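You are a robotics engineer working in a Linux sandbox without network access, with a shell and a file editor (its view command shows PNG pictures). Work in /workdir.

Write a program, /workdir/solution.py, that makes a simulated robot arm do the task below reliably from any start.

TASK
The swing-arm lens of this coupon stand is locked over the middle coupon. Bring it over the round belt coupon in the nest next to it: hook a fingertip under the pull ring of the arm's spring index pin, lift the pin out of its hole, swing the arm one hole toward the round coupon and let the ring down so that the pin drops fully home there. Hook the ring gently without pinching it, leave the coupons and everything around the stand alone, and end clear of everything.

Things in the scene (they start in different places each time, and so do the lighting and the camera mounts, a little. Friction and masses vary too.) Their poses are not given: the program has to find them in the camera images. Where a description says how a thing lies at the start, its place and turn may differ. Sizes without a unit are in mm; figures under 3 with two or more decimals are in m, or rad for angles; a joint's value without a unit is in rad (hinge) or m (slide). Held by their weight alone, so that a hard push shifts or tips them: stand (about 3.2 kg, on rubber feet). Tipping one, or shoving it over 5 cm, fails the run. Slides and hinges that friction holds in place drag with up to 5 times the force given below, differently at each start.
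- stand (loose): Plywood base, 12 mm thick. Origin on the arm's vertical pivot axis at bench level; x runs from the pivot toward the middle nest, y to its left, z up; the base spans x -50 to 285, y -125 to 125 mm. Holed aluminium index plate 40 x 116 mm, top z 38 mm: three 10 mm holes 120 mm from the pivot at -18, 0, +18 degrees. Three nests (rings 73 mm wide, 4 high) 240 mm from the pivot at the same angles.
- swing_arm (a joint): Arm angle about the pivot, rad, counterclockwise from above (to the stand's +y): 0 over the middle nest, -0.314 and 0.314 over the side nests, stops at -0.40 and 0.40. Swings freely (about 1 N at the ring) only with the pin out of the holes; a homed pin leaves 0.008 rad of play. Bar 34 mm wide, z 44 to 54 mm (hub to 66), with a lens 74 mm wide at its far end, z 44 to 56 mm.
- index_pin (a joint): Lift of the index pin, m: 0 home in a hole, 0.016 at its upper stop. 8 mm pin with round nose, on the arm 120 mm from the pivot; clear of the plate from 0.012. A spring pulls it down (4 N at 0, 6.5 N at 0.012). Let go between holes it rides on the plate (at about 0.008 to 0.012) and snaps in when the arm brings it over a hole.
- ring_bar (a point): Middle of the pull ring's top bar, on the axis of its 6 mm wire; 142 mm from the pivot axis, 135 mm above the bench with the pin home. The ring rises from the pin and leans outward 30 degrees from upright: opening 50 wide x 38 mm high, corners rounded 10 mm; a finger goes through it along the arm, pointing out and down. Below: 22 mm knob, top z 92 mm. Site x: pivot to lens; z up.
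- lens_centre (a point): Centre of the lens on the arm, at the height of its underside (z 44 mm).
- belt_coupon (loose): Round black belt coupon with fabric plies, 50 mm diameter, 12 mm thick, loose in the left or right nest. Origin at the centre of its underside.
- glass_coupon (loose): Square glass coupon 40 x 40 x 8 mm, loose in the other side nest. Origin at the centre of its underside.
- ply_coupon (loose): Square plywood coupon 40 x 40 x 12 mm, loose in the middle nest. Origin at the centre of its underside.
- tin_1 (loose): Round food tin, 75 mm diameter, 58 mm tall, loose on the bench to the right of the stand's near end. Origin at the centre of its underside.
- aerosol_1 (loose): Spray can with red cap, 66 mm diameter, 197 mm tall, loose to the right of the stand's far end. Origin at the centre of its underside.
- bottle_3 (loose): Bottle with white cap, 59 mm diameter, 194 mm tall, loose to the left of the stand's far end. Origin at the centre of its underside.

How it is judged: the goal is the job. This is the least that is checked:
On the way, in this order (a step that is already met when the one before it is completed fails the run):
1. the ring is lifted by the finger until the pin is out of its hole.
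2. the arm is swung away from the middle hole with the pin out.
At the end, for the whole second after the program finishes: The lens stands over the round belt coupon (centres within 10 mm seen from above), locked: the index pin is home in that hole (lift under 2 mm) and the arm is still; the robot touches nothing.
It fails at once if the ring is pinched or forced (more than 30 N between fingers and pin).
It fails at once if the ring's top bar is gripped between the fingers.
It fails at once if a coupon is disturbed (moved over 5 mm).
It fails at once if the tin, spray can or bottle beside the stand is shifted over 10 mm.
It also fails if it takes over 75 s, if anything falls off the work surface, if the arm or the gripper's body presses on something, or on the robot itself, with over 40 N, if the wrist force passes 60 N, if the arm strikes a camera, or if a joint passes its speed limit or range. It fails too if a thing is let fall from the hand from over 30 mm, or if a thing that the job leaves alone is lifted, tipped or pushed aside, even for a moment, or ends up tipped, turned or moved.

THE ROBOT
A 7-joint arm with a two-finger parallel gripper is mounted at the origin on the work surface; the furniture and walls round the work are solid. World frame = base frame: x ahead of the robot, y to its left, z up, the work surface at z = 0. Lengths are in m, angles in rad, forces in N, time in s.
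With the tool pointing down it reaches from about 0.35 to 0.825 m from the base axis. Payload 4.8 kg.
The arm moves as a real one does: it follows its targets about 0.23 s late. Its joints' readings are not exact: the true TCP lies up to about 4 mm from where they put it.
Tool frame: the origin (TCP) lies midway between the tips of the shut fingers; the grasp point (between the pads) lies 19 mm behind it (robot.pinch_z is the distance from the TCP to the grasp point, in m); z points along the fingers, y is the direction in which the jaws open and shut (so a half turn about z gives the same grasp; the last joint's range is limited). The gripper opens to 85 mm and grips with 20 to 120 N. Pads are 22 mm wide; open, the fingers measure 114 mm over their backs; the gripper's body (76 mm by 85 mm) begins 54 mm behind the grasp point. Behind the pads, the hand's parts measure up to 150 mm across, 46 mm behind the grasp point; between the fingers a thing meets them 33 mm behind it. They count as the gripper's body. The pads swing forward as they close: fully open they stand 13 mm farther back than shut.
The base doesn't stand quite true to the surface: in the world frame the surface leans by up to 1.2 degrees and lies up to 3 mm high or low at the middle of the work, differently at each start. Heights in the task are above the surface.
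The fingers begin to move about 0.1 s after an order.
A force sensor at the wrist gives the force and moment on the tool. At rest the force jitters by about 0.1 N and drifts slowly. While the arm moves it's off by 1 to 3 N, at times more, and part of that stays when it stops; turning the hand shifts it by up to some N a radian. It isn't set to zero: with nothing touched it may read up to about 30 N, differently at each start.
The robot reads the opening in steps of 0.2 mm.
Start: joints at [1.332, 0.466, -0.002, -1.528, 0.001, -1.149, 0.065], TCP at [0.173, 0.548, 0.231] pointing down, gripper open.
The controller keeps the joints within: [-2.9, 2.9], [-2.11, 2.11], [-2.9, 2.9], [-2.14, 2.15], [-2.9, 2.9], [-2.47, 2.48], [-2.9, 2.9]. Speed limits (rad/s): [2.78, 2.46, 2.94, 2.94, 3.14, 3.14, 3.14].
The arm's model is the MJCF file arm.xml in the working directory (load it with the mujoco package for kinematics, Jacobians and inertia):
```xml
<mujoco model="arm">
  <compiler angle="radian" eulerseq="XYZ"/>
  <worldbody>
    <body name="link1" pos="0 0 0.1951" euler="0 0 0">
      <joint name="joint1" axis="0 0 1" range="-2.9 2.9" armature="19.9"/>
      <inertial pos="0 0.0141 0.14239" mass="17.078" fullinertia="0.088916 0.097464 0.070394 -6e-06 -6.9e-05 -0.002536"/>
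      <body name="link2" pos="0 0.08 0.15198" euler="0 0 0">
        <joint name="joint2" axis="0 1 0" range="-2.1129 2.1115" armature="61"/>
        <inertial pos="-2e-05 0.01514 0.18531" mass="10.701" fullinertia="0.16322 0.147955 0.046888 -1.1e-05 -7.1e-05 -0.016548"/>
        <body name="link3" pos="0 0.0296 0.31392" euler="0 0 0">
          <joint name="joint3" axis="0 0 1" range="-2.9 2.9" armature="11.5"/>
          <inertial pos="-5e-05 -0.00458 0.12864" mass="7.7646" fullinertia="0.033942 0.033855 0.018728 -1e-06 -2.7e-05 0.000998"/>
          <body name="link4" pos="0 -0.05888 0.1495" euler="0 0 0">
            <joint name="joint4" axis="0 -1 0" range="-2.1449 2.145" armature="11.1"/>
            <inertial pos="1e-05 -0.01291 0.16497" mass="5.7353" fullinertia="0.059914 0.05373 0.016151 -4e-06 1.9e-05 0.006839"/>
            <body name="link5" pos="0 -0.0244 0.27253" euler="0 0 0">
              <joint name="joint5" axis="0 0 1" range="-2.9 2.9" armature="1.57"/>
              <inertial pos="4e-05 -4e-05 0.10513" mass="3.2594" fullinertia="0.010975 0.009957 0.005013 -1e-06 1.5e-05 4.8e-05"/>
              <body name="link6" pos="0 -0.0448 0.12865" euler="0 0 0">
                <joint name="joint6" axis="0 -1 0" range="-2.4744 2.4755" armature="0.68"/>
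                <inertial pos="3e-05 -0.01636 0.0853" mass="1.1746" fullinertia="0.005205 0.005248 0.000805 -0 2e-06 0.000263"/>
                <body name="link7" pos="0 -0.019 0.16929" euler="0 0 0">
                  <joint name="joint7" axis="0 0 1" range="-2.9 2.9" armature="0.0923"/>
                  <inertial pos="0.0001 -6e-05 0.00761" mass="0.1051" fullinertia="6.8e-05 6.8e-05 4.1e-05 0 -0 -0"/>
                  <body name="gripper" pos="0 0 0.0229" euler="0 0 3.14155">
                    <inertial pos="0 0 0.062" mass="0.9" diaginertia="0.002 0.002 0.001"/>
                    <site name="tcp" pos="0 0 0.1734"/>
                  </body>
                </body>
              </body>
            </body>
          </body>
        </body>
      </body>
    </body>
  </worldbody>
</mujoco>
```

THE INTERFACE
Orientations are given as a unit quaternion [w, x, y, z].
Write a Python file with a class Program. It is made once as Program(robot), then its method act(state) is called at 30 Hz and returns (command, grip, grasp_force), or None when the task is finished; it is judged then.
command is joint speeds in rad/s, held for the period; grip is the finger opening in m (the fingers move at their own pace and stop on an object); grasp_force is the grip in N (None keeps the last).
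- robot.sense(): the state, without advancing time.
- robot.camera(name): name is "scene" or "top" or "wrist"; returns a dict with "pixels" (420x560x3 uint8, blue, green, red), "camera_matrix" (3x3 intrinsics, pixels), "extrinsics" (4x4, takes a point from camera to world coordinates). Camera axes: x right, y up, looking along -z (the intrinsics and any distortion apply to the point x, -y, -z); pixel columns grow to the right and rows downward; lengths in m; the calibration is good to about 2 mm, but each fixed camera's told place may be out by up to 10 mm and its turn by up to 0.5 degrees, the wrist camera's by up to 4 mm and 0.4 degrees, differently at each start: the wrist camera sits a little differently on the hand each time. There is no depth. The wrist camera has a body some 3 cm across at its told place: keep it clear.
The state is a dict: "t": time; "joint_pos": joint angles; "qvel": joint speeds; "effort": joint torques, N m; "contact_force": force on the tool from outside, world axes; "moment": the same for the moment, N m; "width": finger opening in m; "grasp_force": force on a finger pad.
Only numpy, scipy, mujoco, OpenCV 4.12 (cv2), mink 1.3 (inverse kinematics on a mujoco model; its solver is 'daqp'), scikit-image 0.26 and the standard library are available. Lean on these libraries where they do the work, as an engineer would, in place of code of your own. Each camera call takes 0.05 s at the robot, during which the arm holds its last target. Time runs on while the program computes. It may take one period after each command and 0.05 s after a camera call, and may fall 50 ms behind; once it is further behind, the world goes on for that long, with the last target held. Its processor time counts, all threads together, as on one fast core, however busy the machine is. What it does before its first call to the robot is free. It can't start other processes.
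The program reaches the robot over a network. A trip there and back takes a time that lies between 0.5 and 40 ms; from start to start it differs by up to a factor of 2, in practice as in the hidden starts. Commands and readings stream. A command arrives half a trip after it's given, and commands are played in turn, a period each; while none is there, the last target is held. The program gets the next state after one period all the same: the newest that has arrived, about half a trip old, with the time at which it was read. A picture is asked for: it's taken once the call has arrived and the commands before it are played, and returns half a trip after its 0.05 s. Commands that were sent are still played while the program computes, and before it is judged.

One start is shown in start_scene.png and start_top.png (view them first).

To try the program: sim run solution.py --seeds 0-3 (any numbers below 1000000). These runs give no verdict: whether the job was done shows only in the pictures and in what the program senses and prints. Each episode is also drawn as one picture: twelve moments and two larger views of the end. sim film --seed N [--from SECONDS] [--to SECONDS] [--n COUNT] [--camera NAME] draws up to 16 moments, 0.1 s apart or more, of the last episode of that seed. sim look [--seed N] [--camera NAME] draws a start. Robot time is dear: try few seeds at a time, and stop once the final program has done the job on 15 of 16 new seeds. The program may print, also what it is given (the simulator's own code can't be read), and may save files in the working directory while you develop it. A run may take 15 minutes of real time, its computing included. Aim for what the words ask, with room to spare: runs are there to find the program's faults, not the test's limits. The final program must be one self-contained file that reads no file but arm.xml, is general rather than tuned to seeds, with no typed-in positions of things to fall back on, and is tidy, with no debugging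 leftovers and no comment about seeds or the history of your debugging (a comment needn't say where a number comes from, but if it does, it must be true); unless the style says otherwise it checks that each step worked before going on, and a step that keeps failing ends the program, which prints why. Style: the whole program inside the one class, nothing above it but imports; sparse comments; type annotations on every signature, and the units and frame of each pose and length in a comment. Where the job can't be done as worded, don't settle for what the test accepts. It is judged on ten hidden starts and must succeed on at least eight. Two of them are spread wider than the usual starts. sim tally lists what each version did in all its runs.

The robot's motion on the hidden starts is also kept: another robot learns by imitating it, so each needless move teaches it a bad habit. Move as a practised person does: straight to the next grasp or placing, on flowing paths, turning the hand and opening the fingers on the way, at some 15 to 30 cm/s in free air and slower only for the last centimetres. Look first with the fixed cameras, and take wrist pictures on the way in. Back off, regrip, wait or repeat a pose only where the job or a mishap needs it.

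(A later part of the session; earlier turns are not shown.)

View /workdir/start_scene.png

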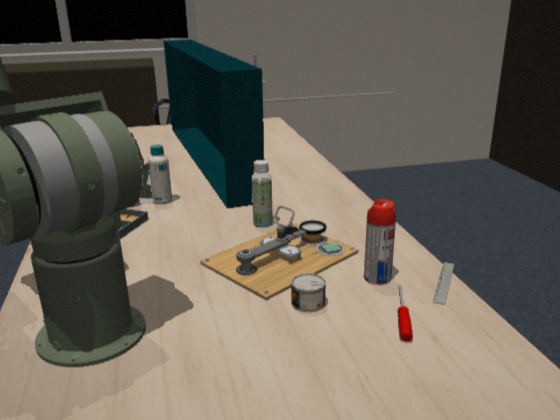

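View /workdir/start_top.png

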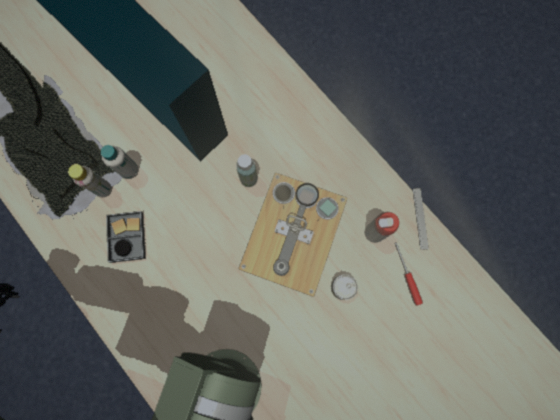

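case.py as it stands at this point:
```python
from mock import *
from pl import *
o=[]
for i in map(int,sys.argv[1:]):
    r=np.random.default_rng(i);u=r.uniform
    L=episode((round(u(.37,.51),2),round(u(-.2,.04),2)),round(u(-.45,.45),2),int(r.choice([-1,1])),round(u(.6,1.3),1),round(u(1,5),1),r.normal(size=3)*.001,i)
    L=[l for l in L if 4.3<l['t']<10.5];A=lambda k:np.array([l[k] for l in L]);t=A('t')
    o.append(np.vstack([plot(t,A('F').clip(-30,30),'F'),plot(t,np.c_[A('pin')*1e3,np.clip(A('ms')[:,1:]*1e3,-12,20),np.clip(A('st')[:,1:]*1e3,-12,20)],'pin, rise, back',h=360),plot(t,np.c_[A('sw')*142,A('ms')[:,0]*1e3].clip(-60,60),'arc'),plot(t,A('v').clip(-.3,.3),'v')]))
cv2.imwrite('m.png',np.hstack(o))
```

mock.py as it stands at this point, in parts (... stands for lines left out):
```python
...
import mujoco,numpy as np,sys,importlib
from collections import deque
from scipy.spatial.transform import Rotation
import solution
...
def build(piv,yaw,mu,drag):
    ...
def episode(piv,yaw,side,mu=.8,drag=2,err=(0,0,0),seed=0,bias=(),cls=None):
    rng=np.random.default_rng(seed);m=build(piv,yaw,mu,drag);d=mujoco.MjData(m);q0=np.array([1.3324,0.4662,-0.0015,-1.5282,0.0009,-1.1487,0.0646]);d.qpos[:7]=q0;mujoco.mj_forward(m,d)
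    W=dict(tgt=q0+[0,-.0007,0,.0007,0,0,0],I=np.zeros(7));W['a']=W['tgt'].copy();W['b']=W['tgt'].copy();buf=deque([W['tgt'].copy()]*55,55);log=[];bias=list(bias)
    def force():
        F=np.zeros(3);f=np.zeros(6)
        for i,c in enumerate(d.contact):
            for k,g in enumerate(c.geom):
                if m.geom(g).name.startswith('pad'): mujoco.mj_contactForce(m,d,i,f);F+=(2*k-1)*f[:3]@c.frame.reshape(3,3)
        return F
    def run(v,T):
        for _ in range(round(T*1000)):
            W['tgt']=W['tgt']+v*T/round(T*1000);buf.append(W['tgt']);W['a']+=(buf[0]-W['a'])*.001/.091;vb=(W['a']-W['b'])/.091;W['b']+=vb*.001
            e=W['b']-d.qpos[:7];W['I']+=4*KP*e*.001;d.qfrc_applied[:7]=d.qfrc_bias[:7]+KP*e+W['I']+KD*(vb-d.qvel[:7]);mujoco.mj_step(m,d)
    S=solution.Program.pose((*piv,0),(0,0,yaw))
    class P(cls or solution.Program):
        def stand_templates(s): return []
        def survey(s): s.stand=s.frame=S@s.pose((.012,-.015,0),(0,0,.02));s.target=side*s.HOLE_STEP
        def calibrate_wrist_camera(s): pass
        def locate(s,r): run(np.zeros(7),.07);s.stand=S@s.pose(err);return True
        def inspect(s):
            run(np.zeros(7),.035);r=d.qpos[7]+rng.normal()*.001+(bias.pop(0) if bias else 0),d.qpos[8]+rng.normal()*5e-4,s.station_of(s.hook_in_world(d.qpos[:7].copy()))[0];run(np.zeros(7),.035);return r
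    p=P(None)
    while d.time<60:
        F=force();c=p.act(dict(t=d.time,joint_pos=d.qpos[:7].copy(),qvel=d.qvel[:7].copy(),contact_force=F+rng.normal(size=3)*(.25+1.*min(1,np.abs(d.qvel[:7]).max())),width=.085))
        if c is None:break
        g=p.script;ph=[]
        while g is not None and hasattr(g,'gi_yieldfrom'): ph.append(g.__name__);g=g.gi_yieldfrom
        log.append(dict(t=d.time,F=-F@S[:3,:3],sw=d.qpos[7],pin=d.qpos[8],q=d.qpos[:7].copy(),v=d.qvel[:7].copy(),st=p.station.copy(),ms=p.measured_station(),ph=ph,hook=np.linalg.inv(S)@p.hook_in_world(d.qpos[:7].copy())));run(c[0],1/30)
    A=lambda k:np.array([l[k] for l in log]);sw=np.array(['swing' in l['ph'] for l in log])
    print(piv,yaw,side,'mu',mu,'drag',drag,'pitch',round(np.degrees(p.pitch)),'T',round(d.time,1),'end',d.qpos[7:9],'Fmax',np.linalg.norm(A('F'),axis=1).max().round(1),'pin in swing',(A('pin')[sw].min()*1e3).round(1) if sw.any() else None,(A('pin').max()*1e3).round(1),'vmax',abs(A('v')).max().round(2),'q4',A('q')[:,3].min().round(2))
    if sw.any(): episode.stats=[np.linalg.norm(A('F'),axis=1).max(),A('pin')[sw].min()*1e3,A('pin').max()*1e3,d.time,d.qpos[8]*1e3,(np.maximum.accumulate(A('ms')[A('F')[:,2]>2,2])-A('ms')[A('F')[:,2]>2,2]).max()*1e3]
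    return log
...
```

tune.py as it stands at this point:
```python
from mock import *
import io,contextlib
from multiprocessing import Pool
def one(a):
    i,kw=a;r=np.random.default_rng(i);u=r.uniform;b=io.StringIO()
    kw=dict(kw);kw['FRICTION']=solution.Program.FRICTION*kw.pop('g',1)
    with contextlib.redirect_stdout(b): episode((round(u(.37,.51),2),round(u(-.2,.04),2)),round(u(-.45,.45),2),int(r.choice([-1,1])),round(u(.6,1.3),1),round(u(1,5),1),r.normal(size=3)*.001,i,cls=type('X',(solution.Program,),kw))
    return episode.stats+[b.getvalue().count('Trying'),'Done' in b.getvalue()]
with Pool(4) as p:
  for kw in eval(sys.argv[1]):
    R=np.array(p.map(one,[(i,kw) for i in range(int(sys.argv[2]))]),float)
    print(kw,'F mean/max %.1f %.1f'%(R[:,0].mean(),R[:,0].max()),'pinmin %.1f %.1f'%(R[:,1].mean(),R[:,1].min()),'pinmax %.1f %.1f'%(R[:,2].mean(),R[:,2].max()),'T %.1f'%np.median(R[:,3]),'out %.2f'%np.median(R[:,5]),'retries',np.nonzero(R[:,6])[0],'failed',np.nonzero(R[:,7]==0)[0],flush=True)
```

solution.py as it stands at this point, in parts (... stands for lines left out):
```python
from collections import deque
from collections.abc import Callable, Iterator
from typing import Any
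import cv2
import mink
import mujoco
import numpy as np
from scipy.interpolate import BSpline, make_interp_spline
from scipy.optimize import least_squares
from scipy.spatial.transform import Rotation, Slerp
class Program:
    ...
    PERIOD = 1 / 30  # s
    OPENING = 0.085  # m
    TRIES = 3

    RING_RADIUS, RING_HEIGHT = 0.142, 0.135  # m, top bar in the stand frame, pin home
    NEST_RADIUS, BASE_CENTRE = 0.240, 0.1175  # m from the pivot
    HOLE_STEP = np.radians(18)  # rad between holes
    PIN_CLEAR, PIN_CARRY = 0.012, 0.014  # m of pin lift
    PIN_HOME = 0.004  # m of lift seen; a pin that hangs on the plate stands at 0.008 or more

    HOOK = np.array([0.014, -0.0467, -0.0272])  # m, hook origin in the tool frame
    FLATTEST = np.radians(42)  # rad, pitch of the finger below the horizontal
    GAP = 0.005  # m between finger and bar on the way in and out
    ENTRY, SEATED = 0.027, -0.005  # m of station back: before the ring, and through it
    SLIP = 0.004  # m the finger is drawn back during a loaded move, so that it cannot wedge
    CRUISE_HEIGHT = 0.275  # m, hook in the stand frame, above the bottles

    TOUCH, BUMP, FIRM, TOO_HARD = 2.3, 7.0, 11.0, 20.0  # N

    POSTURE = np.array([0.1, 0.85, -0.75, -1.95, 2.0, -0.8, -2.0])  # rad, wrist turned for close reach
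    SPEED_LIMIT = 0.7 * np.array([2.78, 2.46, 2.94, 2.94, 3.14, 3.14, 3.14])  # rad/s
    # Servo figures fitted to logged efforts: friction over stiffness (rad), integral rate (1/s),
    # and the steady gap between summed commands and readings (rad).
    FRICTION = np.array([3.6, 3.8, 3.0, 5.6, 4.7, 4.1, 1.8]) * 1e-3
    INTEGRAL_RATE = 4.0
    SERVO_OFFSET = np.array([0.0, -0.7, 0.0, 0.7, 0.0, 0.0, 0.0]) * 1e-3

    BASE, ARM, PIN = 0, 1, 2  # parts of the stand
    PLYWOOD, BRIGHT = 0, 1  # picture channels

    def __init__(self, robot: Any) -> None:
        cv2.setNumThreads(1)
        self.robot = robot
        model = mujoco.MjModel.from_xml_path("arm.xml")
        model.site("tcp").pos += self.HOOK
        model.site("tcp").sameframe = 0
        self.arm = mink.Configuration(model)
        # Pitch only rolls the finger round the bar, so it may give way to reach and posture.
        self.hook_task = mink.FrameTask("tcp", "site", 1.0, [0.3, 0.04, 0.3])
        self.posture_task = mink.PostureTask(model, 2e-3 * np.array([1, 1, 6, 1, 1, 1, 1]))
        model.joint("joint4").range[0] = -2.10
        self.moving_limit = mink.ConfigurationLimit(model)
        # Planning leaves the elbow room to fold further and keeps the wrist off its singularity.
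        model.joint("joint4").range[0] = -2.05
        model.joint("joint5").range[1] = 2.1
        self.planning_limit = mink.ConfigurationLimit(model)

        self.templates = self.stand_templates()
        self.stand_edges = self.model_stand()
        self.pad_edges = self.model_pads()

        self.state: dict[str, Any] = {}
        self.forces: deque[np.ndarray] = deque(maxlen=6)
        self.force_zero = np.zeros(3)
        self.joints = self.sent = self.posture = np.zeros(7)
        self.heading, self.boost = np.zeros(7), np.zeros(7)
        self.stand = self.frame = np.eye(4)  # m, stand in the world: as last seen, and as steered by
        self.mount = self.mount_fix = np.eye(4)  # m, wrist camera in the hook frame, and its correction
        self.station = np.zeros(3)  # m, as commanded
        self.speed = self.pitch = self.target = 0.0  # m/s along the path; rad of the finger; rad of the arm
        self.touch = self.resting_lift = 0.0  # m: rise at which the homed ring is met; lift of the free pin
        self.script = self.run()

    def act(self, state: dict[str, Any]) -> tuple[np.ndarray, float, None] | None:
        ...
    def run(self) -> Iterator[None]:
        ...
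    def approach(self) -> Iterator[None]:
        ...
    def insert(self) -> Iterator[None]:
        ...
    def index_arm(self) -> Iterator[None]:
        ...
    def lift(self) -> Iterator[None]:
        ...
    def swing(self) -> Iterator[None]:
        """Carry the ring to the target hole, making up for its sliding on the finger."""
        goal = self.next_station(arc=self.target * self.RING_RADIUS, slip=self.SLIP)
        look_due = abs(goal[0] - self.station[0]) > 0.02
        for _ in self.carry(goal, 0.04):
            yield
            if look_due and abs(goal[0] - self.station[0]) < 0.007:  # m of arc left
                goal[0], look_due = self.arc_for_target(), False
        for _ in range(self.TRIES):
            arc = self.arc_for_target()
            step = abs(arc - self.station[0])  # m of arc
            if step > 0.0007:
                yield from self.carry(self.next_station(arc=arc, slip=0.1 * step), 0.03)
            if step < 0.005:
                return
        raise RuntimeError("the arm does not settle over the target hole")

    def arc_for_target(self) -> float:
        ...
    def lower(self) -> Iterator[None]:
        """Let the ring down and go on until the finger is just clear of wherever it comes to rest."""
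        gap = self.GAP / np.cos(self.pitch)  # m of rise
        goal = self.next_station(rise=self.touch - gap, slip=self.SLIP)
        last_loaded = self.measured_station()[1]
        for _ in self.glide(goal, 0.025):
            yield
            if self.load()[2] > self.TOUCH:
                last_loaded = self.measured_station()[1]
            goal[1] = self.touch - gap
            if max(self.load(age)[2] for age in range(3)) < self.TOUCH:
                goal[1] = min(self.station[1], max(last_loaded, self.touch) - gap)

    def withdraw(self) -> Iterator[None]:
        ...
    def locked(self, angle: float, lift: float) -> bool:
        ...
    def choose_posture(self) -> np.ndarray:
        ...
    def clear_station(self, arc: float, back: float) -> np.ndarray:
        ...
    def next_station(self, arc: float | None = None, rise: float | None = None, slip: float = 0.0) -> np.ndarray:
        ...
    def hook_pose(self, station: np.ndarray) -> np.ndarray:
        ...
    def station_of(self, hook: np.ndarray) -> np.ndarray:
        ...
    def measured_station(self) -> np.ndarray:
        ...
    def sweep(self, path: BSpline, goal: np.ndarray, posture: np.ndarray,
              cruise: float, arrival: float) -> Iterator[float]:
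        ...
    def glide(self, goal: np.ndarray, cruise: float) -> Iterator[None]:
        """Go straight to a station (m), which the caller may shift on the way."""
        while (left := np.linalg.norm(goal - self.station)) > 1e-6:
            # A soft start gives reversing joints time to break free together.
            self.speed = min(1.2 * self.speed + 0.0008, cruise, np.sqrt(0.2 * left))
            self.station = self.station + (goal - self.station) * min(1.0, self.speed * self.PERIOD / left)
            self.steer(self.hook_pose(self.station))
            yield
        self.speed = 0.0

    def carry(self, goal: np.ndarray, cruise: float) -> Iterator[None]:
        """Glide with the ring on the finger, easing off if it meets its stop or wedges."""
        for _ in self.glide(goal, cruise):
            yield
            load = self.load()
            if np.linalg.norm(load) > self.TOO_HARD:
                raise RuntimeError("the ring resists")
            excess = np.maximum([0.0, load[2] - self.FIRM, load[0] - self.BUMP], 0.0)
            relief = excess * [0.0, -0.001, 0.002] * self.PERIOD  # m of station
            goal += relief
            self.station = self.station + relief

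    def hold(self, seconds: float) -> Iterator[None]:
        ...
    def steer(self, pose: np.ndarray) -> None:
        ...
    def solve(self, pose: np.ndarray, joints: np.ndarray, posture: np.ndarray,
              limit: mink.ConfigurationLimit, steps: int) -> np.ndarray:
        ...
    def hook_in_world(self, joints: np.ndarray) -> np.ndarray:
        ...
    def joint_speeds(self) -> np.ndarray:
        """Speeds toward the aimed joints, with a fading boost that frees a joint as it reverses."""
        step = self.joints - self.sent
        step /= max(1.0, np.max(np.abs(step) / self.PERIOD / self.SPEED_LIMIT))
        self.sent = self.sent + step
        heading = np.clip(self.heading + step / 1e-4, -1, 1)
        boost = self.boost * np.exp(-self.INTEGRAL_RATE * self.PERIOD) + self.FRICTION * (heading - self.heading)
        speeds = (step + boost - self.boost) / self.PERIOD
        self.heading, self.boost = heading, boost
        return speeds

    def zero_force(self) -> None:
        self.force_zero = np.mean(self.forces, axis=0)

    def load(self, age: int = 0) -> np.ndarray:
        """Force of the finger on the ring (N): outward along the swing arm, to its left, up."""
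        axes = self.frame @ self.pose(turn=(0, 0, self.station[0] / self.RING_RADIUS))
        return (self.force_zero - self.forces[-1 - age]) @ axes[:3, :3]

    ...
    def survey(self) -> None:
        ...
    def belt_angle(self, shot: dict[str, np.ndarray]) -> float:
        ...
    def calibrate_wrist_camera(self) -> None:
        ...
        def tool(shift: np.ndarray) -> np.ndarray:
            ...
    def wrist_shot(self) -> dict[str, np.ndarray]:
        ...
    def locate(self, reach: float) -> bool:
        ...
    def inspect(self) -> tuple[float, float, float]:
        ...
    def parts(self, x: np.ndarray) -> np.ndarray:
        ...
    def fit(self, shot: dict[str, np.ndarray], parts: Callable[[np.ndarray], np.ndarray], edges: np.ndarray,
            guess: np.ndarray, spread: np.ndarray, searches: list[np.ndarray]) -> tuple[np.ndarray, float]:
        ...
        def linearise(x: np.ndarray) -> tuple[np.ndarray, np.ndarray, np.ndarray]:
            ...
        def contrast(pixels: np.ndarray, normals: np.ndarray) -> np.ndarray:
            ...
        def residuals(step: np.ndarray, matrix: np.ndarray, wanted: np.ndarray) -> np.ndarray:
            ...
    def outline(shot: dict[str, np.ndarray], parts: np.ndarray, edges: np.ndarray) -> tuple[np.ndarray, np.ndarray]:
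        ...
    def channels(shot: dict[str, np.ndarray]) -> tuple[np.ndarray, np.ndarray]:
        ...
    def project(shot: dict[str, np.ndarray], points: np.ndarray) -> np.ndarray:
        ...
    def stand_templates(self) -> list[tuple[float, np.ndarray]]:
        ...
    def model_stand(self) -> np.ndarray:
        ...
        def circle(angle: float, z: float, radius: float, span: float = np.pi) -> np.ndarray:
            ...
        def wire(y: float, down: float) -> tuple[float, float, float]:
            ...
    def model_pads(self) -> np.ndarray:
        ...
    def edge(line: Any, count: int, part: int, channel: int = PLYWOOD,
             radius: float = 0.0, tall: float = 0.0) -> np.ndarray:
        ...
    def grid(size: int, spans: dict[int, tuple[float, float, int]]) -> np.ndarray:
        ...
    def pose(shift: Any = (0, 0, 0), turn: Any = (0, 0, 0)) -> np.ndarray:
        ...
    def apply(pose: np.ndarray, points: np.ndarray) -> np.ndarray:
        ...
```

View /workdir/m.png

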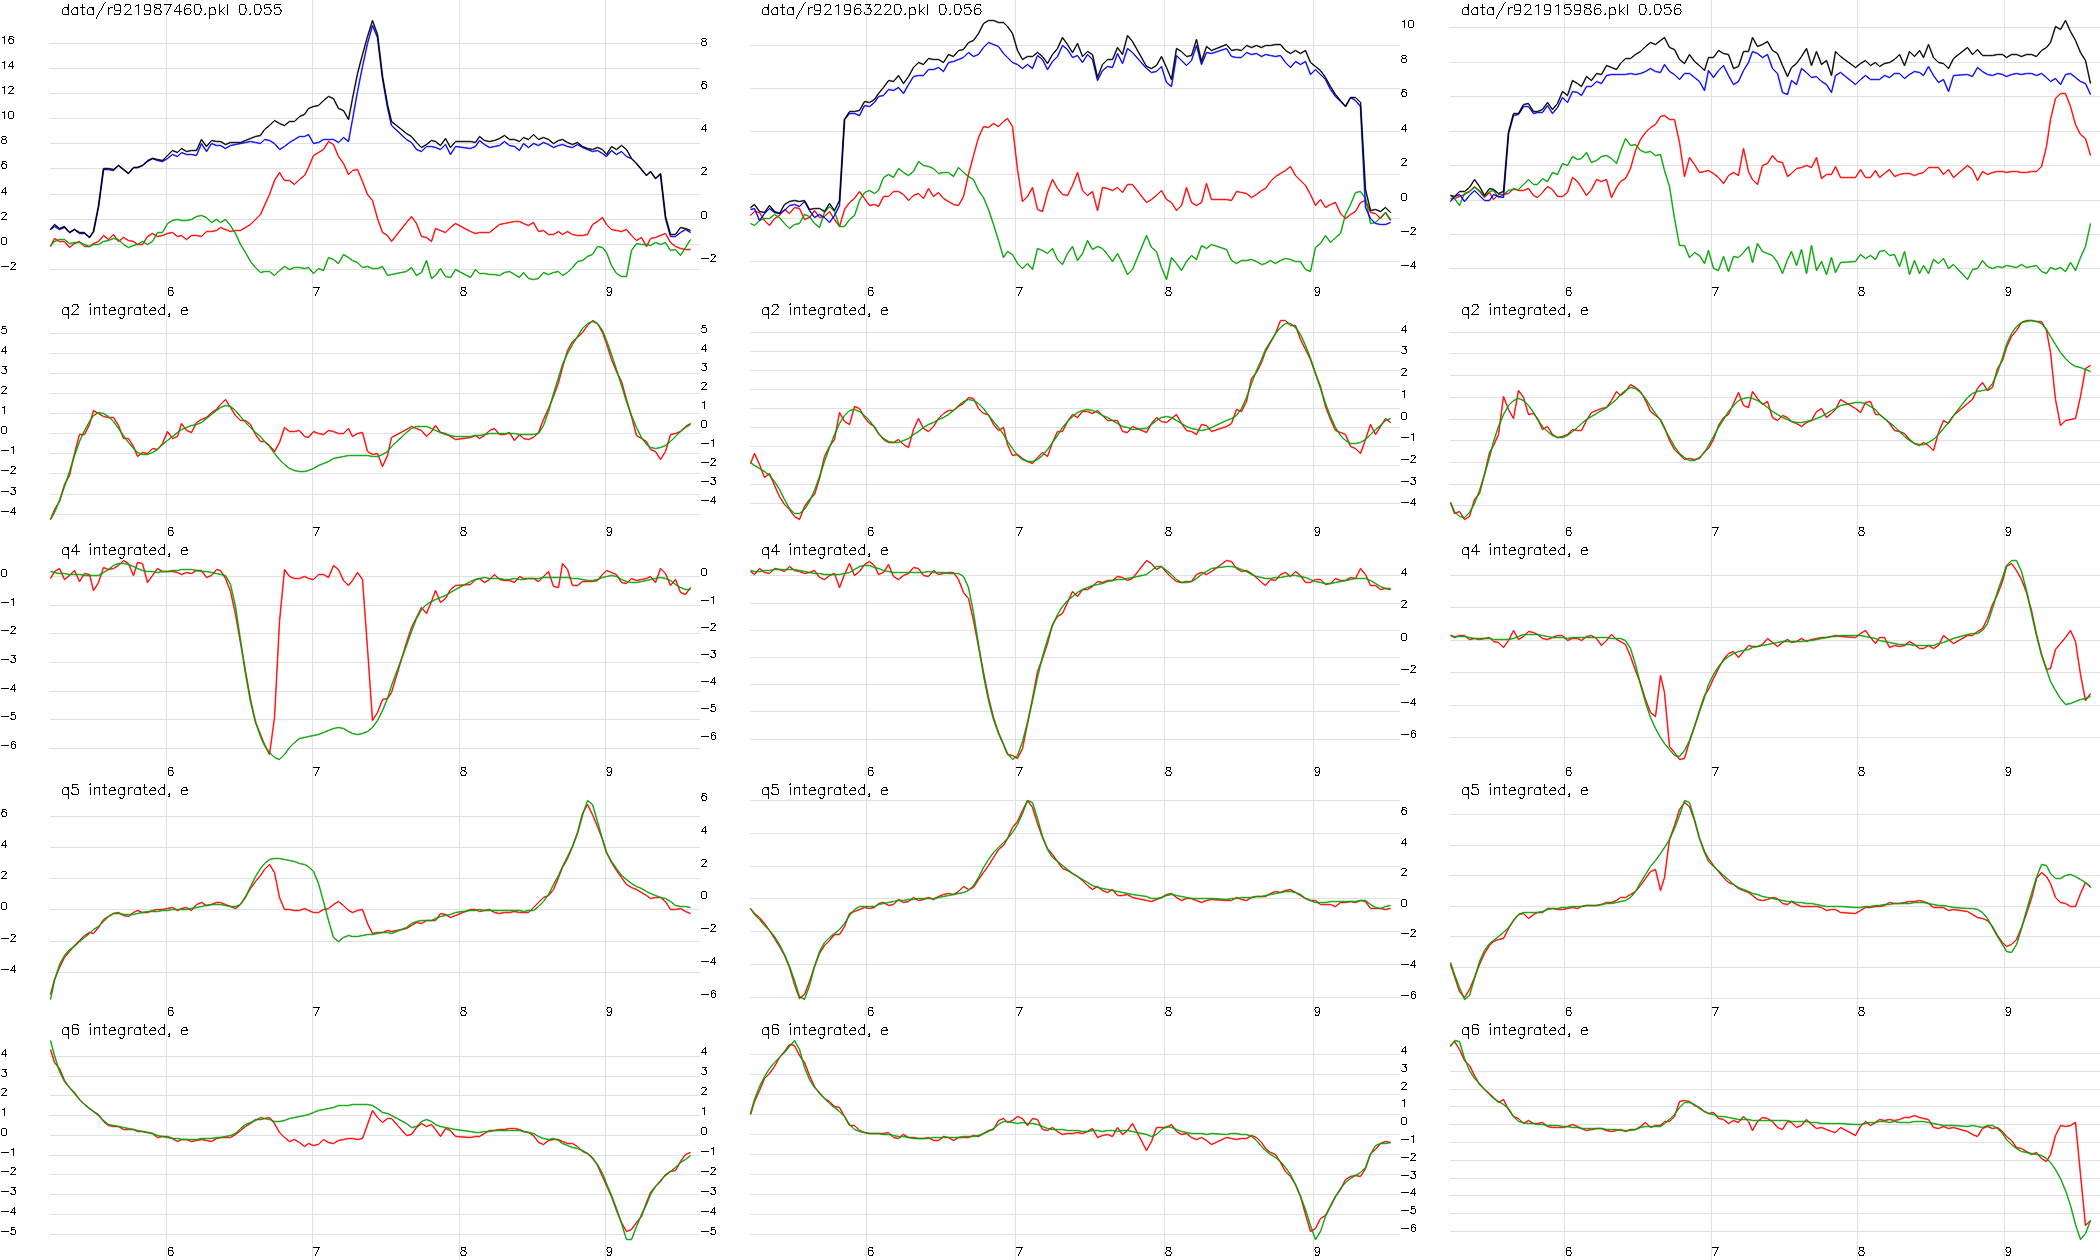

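```bash
cd /workdir; cp solution.py v1.py; python - <<'E'
s=open('mock.py').read()
s=s.replace("W['I']+=4*KP*e*.001;","W['I']+=4*KP*e*.001*(W['h']<5);W['h']+=(np.hypot(*force()[:2])-W['h'])*.3 if _%5==0 else 0;").replace("I=np.zeros(7))","I=np.zeros(7),h=0)")
open('mock.py','w').write(s)
s=open('solution.py').read()
def rep(a,b):
    global s
    assert s.count(a)==1,a
    s=s.replace(a,b)
rep("    BASE, ARM, PIN = 0, 1, 2","    R1=0;KP=0;KI=0;RT=7;RG=.002;SW=1;VS=.04\n    BASE, ARM, PIN = 0, 1, 2")
rep("np.exp(-self.INTEGRAL_RATE * self.PERIOD)","np.exp(-self.INTEGRAL_RATE * self.PERIOD*(not(self.R1 and self.touch and np.hypot(*self.load()[:2])>self.R1)))")
rep("self.steer(self.hook_pose(self.station))","self.steer(self.hook_pose(self.station+self.trim+self.pt))")
rep("        self.script = self.run()","        self.trim=np.zeros(3);self.pt=np.zeros(3);self.swinging=False\n        self.script = self.run()")
rep("            load = self.load()\n","""            load = self.load()
            if self.swinging:
                drift=(self.station-self.measured_station())*[0,1,1]
                self.trim=self.trim+self.KI*self.PERIOD*drift;self.pt=self.KP*drift
""")
rep("load[0] - self.BUMP]","load[0] - self.RT]");rep("-0.001, 0.002]","-0.001, self.RG]")
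rep("        look_due = abs(","        self.swinging=True\n        look_due = abs(")
rep("        gap = self.GAP / np.cos(self.pitch)  #","        self.swinging=False;self.station=self.station+self.trim+self.pt;self.trim=np.zeros(3);self.pt=np.zeros(3)\n        gap = self.GAP / np.cos(self.pitch)  #")
rep("self.RING_RADIUS, slip=self.SLIP)","self.RING_RADIUS, slip=self.SLIP*self.SW)");rep("self.carry(goal, 0.04)","self.carry(goal, self.VS)")
open('solution.py','w').write(s)
s=open('tune.py').read()
s=s.replace("u(.37,.51)","u(.37,.47)").replace("u(.6,1.3)","u(.8,1.3)").replace("u(1,5)","u(2,5.3)").replace("'T %.1f'","'stop',(R[:,2]>15.9).sum(),'F>13',(R[:,0]>13).sum(),'T %.1f'")
open('tune.py','w').write(s)
E
OMP_NUM_THREADS=1 python tune.py "[{},dict(R1=5),dict(KI=2),dict(KI=2,KP=.4),dict(KI=3,KP=.6),dict(RT=3),dict(RT=3,RG=.003),dict(SW=1.5),dict(VS=.025),dict(KI=2,KP=.4,RT=3.5)]" 60
```

```text
{} F mean/max 14.0 40.3 pinmin 12.4 10.8 pinmax 15.4 16.3 stop 24 F>13 22 T 10.7 out 0.91 retries [ 0  7 21 22 32 34 40 42 44 48 50 52] failed [22 32 34]
{'R1': 5} F mean/max 10.2 30.2 pinmin 12.3 11.3 pinmax 15.1 16.2 stop 7 F>13 6 T 10.7 out 0.69 retries [ 0  9 21 32 34 39 40 42 44 48] failed [34]
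{'KI': 2} F mean/max 14.3 47.0 pinmin 12.3 11.3 pinmax 15.5 16.4 stop 27 F>13 18 T 10.7 out 0.90 retries [ 0 12 21 22 30 32 34 40 42 44 48] failed [12 18 20 30 32 34]
{'KI': 2, 'KP': 0.4} F mean/max 13.3 38.9 pinmin 12.2 11.1 pinmax 15.5 16.3 stop 21 F>13 16 T 10.6 out 1.04 retries [ 0 21 22 30 31 32 34 40 42 44 48 52] failed [32]
{'KI': 3, 'KP': 0.6} F mean/max 14.4 38.9 pinmin 11.9 10.1 pinmax 15.6 16.3 stop 27 F>13 26 T 10.7 out 1.33 retries [ 0 21 22 30 31 32 34 39 40 42 44 48 52] failed [30 31 32 34]
{'RT': 3} F mean/max 14.1 49.3 pinmin 12.4 11.6 pinmax 15.4 16.4 stop 27 F>13 22 T 10.7 out 0.84 retries [ 0 18 21 22 32 34 39 40 42 44 48 52] failed [32 34]
{'RT': 3, 'RG': 0.003} F mean/max 13.5 52.3 pinmin 12.4 11.6 pinmax 15.4 16.4 stop 23 F>13 18 T 10.7 out 0.84 retries [ 0  7 18 21 22 32 34 39 40 44 48 52] failed [32 34 39]
{'SW': 1.5} F mean/max 13.1 37.0 pinmin 12.4 10.9 pinmax 15.3 16.3 stop 19 F>13 18 T 10.8 out 0.68 retries [ 0 12 21 22 30 32 34 40 42 44 48 50] failed [22 30 32 34]
{'VS': 0.025} F mean/max 13.3 38.7 pinmin 12.4 11.5 pinmax 15.4 16.3 stop 23 F>13 21 T 11.3 out 0.82 retries [ 0 12 18 20 21 22 32 34 40 44 48] failed [32 34]
{'KI': 2, 'KP': 0.4, 'RT': 3.5} F mean/max 14.0 39.6 pinmin 12.2 11.0 pinmax 15.5 16.3 stop 22 F>13 19 T 10.7 out 1.15 retries [ 0 13 21 22 30 31 32 34 39 40 42 44 48 52] failed [32 34]
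```

```bash
cd /workdir; cp v1.py solution.py; python - <<'E'
s=open('solution.py').read()
def rep(a,b):
    global s
    assert s.count(a)==1,a
    s=s.replace(a,b)
rep("    BASE, ARM, PIN = 0, 1, 2","    R1=4.3;RW=1.;V0=.0008;DW=0;LAG=.23;UNL=0\n    BASE, ARM, PIN = 0, 1, 2")
rep("        speeds = (step + boost","""        self.felt = self.felt + (self.boost - self.felt) * self.PERIOD / self.LAG
        if self.touch:
            boost += self.felt * np.clip((np.hypot(*self.load()[:2]) - self.R1) / self.RW, 0, 1) * (1 - np.exp(-self.INTEGRAL_RATE * self.PERIOD))
        speeds = (step + boost""")
rep("        self.script = self.run()","        self.felt=np.zeros(7)\n        self.script = self.run()")
rep("self.speed + 0.0008","self.speed + self.V0")
rep("        look_due = abs(","""        if self.DW:
            yield from self.glide(self.station+(goal-self.station)*.006,.01)
            yield from self.hold(self.DW)
        look_due = abs(""")
open('solution.py','w').write(s)
s=open('tune.py').read()
s=s.replace("'Done' in b.getvalue()]","'Done' in b.getvalue(),b.getvalue().count('resists')]").replace("'failed'","'resists',np.nonzero(R[:,8])[0],'failed'")
open('tune.py','w').write(s)
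E
OMP_NUM_THREADS=1 python tune.py "[{},dict(R1=4.8,RW=.4),dict(R1=3.7),dict(DW=.2),dict(DW=.35),dict(DW=.35,R1=99),dict(V0=.0003),dict(PIN_CARRY=.0135)]" 60
```

```text
{} F mean/max 10.2 29.3 pinmin 12.3 11.2 pinmax 15.0 16.2 stop 8 F>13 6 T 10.7 out 0.70 retries [21 32 34 40 42 44 48] resists [] failed []
{'R1': 4.8, 'RW': 0.4} F mean/max 10.3 28.8 pinmin 12.3 11.3 pinmax 15.1 16.2 stop 9 F>13 6 T 10.7 out 0.71 retries [ 0 21 32 34 39 40 42 44 48] resists [] failed []
{'R1': 3.7} F mean/max 10.2 26.5 pinmin 12.2 11.0 pinmax 15.0 16.2 stop 9 F>13 7 T 10.8 out 0.80 retries [ 0  1 18 21 32 34 39 40 42 44 48 50 54] resists [48] failed [32 39 44]
{'DW': 0.2} F mean/max 10.3 26.0 pinmin 12.1 9.8 pinmax 15.0 16.2 stop 7 F>13 6 T 11.1 out 0.77 retries [ 0 21 22 32 34 39 40 42 44] resists [39] failed [39]
{'DW': 0.35} F mean/max 10.2 27.7 pinmin 12.1 10.1 pinmax 15.0 16.2 stop 6 F>13 5 T 11.2 out 0.78 retries [ 0 21 22 32 39 40 42 44 54] resists [39] failed [39]
{'DW': 0.35, 'R1': 99} F mean/max 12.2 42.3 pinmin 12.1 10.5 pinmax 15.2 16.4 stop 15 F>13 14 T 11.2 out 0.82 retries [ 0 21 22 32 34 39 40 44] resists [22 39] failed [32]
{'V0': 0.0003} F mean/max 9.9 26.9 pinmin 12.3 11.3 pinmax 15.0 16.2 stop 8 F>13 6 T 11.2 out 0.63 retries [21 32 34 39 40 42 44 48] resists [39] failed []
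{'PIN_CARRY': 0.0135} F mean/max 9.9 26.5 pinmin 12.1 10.8 pinmax 14.6 16.2 stop 5 F>13 4 T 10.8 out 0.82 retries [ 0 18 21 32 34 40 44 48 54] resists [] failed [39]
```

```bash
cd /workdir; sed -i 's/u(.37,.51)/u(.37,.47)/; s/u(.6,1.3)/u(.8,1.3)/; s/u(1,5)/u(2,5.3)/; s/<10.5/<12/' case.py; python case.py 21 32 34 ; cp m.png n.png; python case.py 40 44 48
```

View /workdir/n.png

View /workdir/m.png

```text
Trying again: the pin does not drop into the target hole
Done: locked over the belt coupon, +0.007 rad off, pin lift -0.3 mm.
(0.45, -0.05) 0.19 -1 mu 1.1 drag 5.2 pitch 46 T 13.5 end [-0.306 -0.   ] Fmax 19.6 pin in swing 11.7 16.1 vmax 1.26 q4 -2.07
Trying again: the pin does not drop into the target hole
Trying again: the pin does not drop into the target hole
Done: locked over the belt coupon, +0.009 rad off, pin lift 0.1 mm.
(0.39, -0.06) -0.11 -1 mu 1.1 drag 5.2 pitch 55 T 17.1 end [-0.306 -0.   ] Fmax 23.7 pin in swing 12.0 16.2 vmax 1.33 q4 -2.07
Trying again: the pin does not drop into the target hole
Trying again: the pin does not drop into the target hole
Done: locked over the belt coupon, +0.009 rad off, pin lift -0.9 mm.
(0.37, 0.01) -0.23 -1 mu 1.0 drag 4.6 pitch 59 T 17.2 end [-0.306 -0.   ] Fmax 13.6 pin in swing 11.3 16.1 vmax 1.32 q4 -2.06
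Trying again: the pin does not drop into the target hole
Done: locked over the belt coupon, +0.008 rad off, pin lift 0.4 mm.
(0.44, -0.03) 0.4 -1 mu 1.1 drag 5.0 pitch 43 T 13.6 end [-0.306 -0.   ] Fmax 9.4 pin in swing 11.9 15.0 vmax 1.32 q4 -2.1
Trying again: the pin does not drop into the target hole
Done: locked over the belt coupon, +0.008 rad off, pin lift 0.2 mm.
(0.38, -0.14) -0.08 -1 mu 0.9 drag 4.8 pitch 51 T 14.1 end [-0.307 -0.   ] Fmax 18.7 pin in swing 12.2 16.1 vmax 1.24 q4 -2.08
Trying again: the pin does not drop into the target hole
Done: locked over the belt coupon, +0.007 rad off, pin lift -0.2 mm.
(0.41, -0.06) 0.01 -1 mu 1.1 drag 4.8 pitch 51 T 13.4 end [-0.307 -0.   ] Fmax 29.3 pin in swing 12.6 16.2 vmax 1.34 q4 -2.08
```

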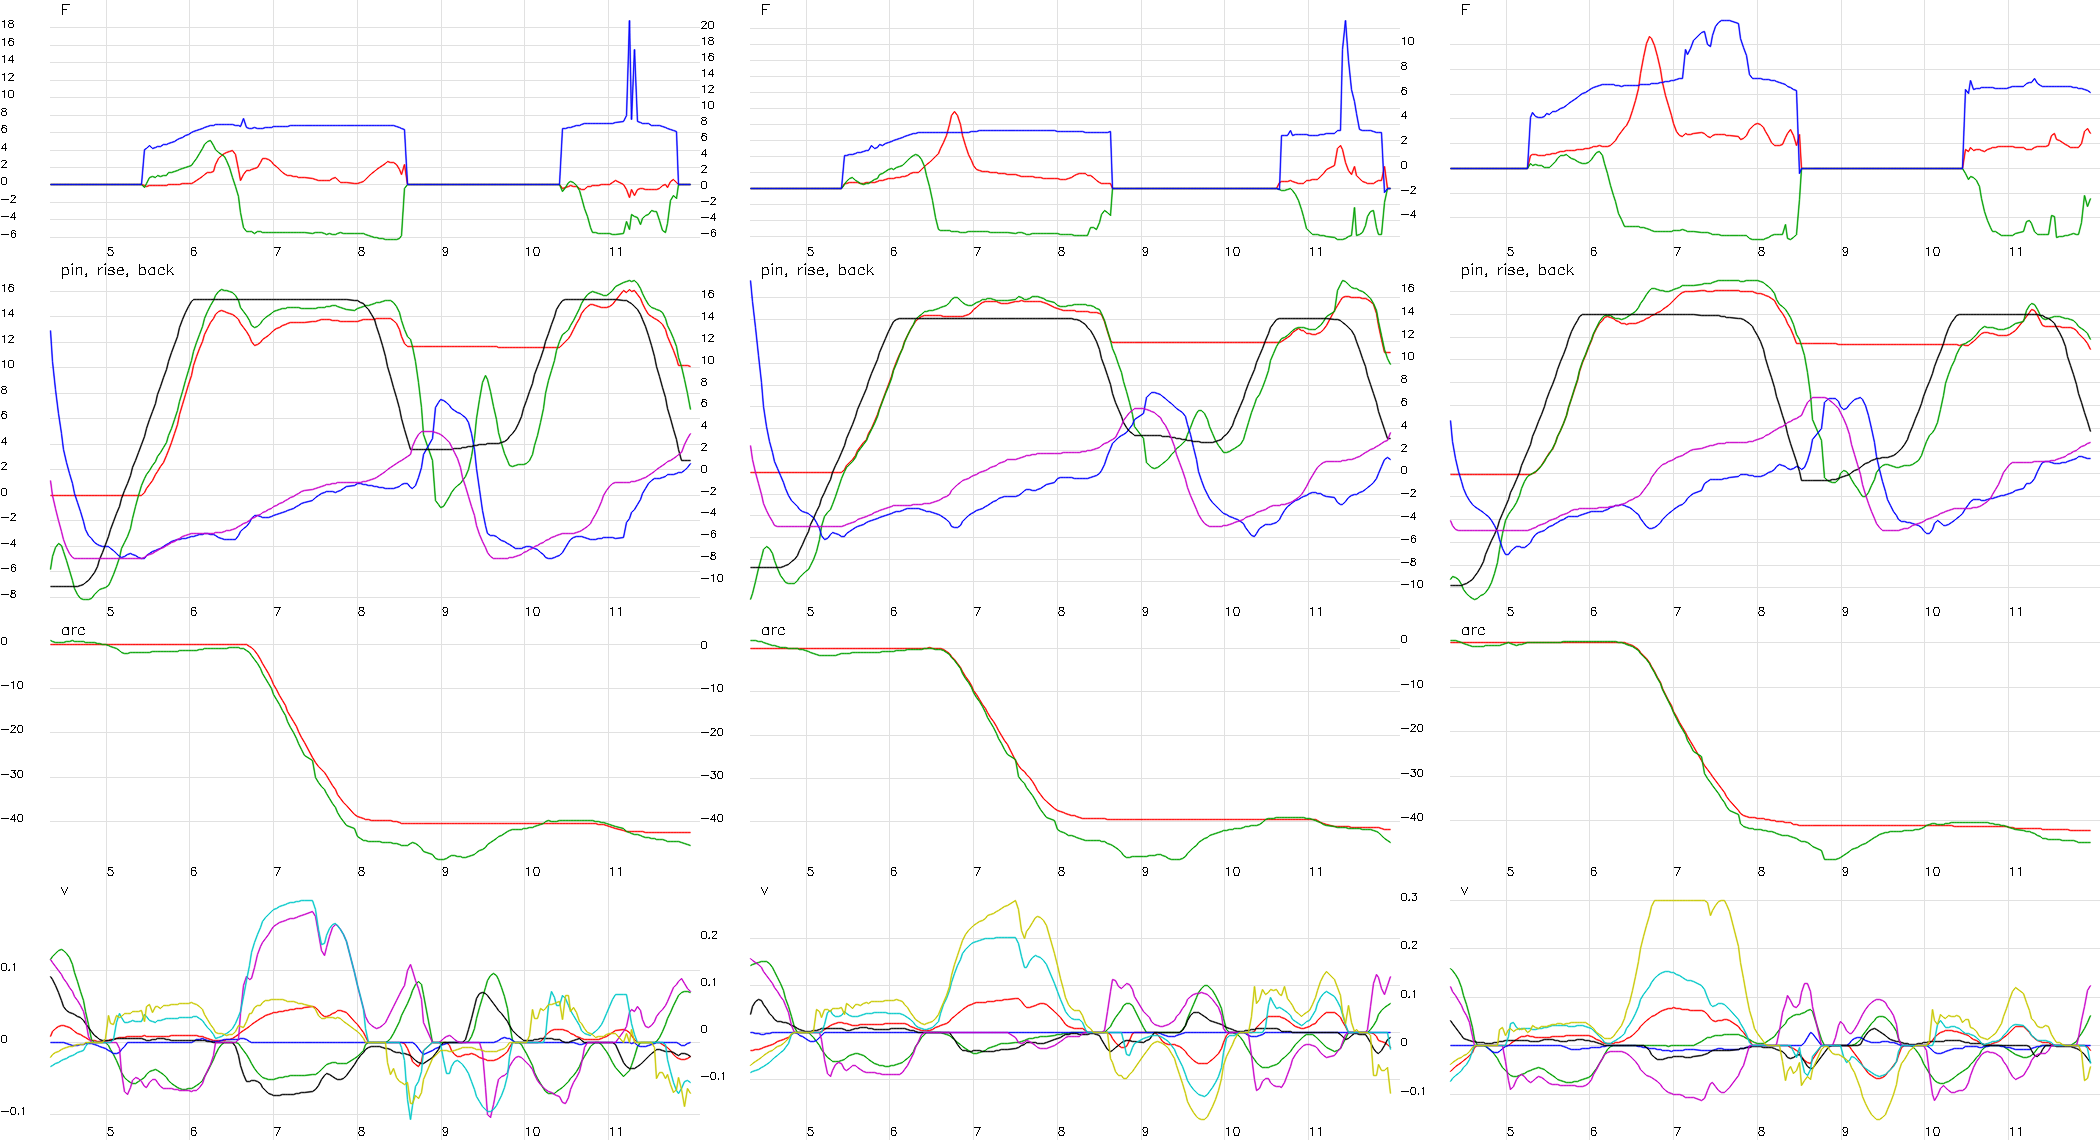

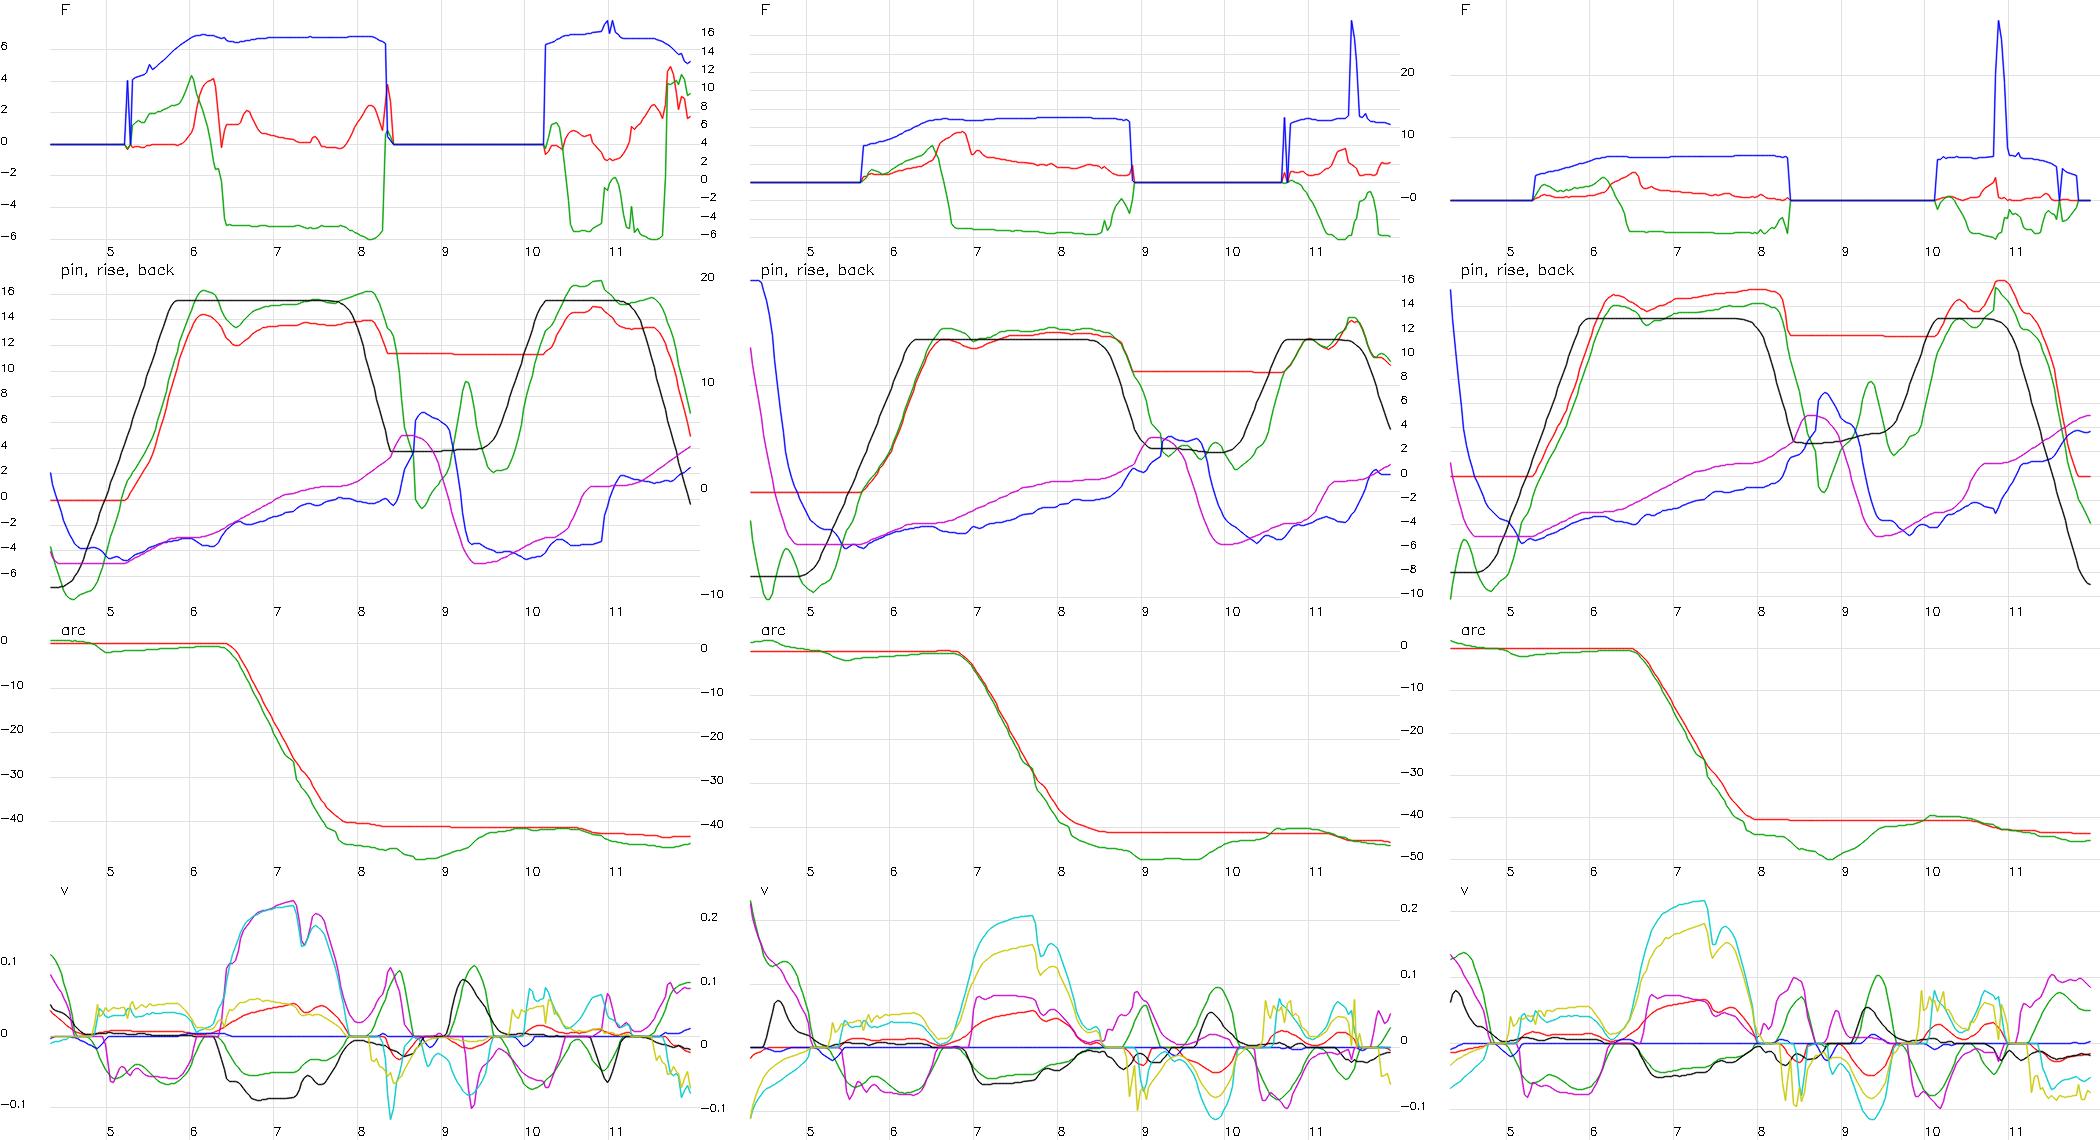

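```bash
cd /workdir; cp v1.py solution.py; python - <<'E'
s=open('solution.py').read()
def rep(a,b):
    global s
    assert s.count(a)==1,a
    s=s.replace(a,b)
rep('''    # Servo figures fitted to logged efforts: friction over stiffness (rad), integral rate (1/s),
    # and the steady gap between summed commands and readings (rad).
    FRICTION = np.array([3.6, 3.8, 3.0, 5.6, 4.7, 4.1, 1.8]) * 1e-3
    INTEGRAL_RATE = 4.0
    SERVO_OFFSET = np.array([0.0, -0.7, 0.0, 0.7, 0.0, 0.0, 0.0]) * 1e-3
''','''    LAG = 0.23  # s
    # Servo figures fitted to logged efforts.
    FRICTION = np.array([3.6, 3.8, 3.0, 5.6, 4.7, 4.1, 1.8]) * 1e-3  # rad, friction over stiffness
    SERVO_OFFSET = np.array([0.0, -0.7, 0.0, 0.7, 0.0, 0.0, 0.0]) * 1e-3  # rad, reading less summed commands
    INTEGRAL_RATE = 4.0  # 1/s
    INTEGRAL_PAUSE = (4.3, 5.3)  # N of level load over which the integral action stops
''')
rep("self.heading, self.boost = np.zeros(7), np.zeros(7)","self.heading = self.boost = self.lagged_boost = np.zeros(7)")
rep('''        boost = self.boost * np.exp(-self.INTEGRAL_RATE * self.PERIOD) + self.FRICTION * (heading - self.heading)
''','''        # The boost fades only as far as the servo's integral action takes over from it.
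        self.lagged_boost = self.lagged_boost + (self.boost - self.lagged_boost) * self.PERIOD / self.LAG
        fade = (self.boost - self.integral_paused() * self.lagged_boost) * -np.expm1(-self.INTEGRAL_RATE * self.PERIOD)
        boost = self.boost - fade + self.FRICTION * (heading - self.heading)
''')
rep('''    def zero_force(self) -> None:
        self.force_zero = np.mean(self.forces, axis=0)
''','''    def integral_paused(self) -> float:
        """From 0 to 1: how surely a level load on the finger has paused the servo's integral action."""
        if not self.force_zero.any():
            return 0.0
        return np.interp(np.hypot(*self.load()[:2]), self.INTEGRAL_PAUSE, (0, 1))

    def zero_force(self) -> None:
        self.force_zero = np.mean(self.forces, axis=0)
''')
rep('''            arc = self.arc_for_target()
''','''            shortfall = 0.0  # m of arc by which a stiff swing arm holds the hand back
            if self.integral_paused() > 0.2:
                yield from self.hold(0.4)
                shortfall = self.station[0] - self.measured_station()[0]
            arc = self.arc_for_target() + shortfall
''')
rep("0.012, 0.014","0.012, 0.0136")
open('solution.py','w').write(s)
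E
OMP_NUM_THREADS=1 python tune.py "[{},dict(FIRM=9.5),dict(PIN_CARRY=.0133),dict(INTEGRAL_PAUSE=(4.6,5.3))]" 100
```

```text
{} F mean/max 9.2 14.3 pinmin 12.2 10.8 pinmax 14.5 16.1 stop 1 F>13 2 T 10.9 out 0.62 retries [18 54 95] resists [] failed []
{'FIRM': 9.5} F mean/max 9.2 14.3 pinmin 12.2 10.8 pinmax 14.5 16.0 stop 1 F>13 2 T 10.9 out 0.62 retries [18 54 95] resists [] failed [22]
{'PIN_CARRY': 0.0133} F mean/max 9.1 13.4 pinmin 12.0 10.6 pinmax 14.2 16.0 stop 1 F>13 1 T 10.9 out 0.61 retries [18 50 95] resists [] failed [22 39]
{'INTEGRAL_PAUSE': (4.6, 5.3)} F mean/max 9.2 13.8 pinmin 12.2 10.9 pinmax 14.5 16.1 stop 2 F>13 1 T 10.9 out 0.63 retries [39 54 69 95] resists [] failed [22]
```

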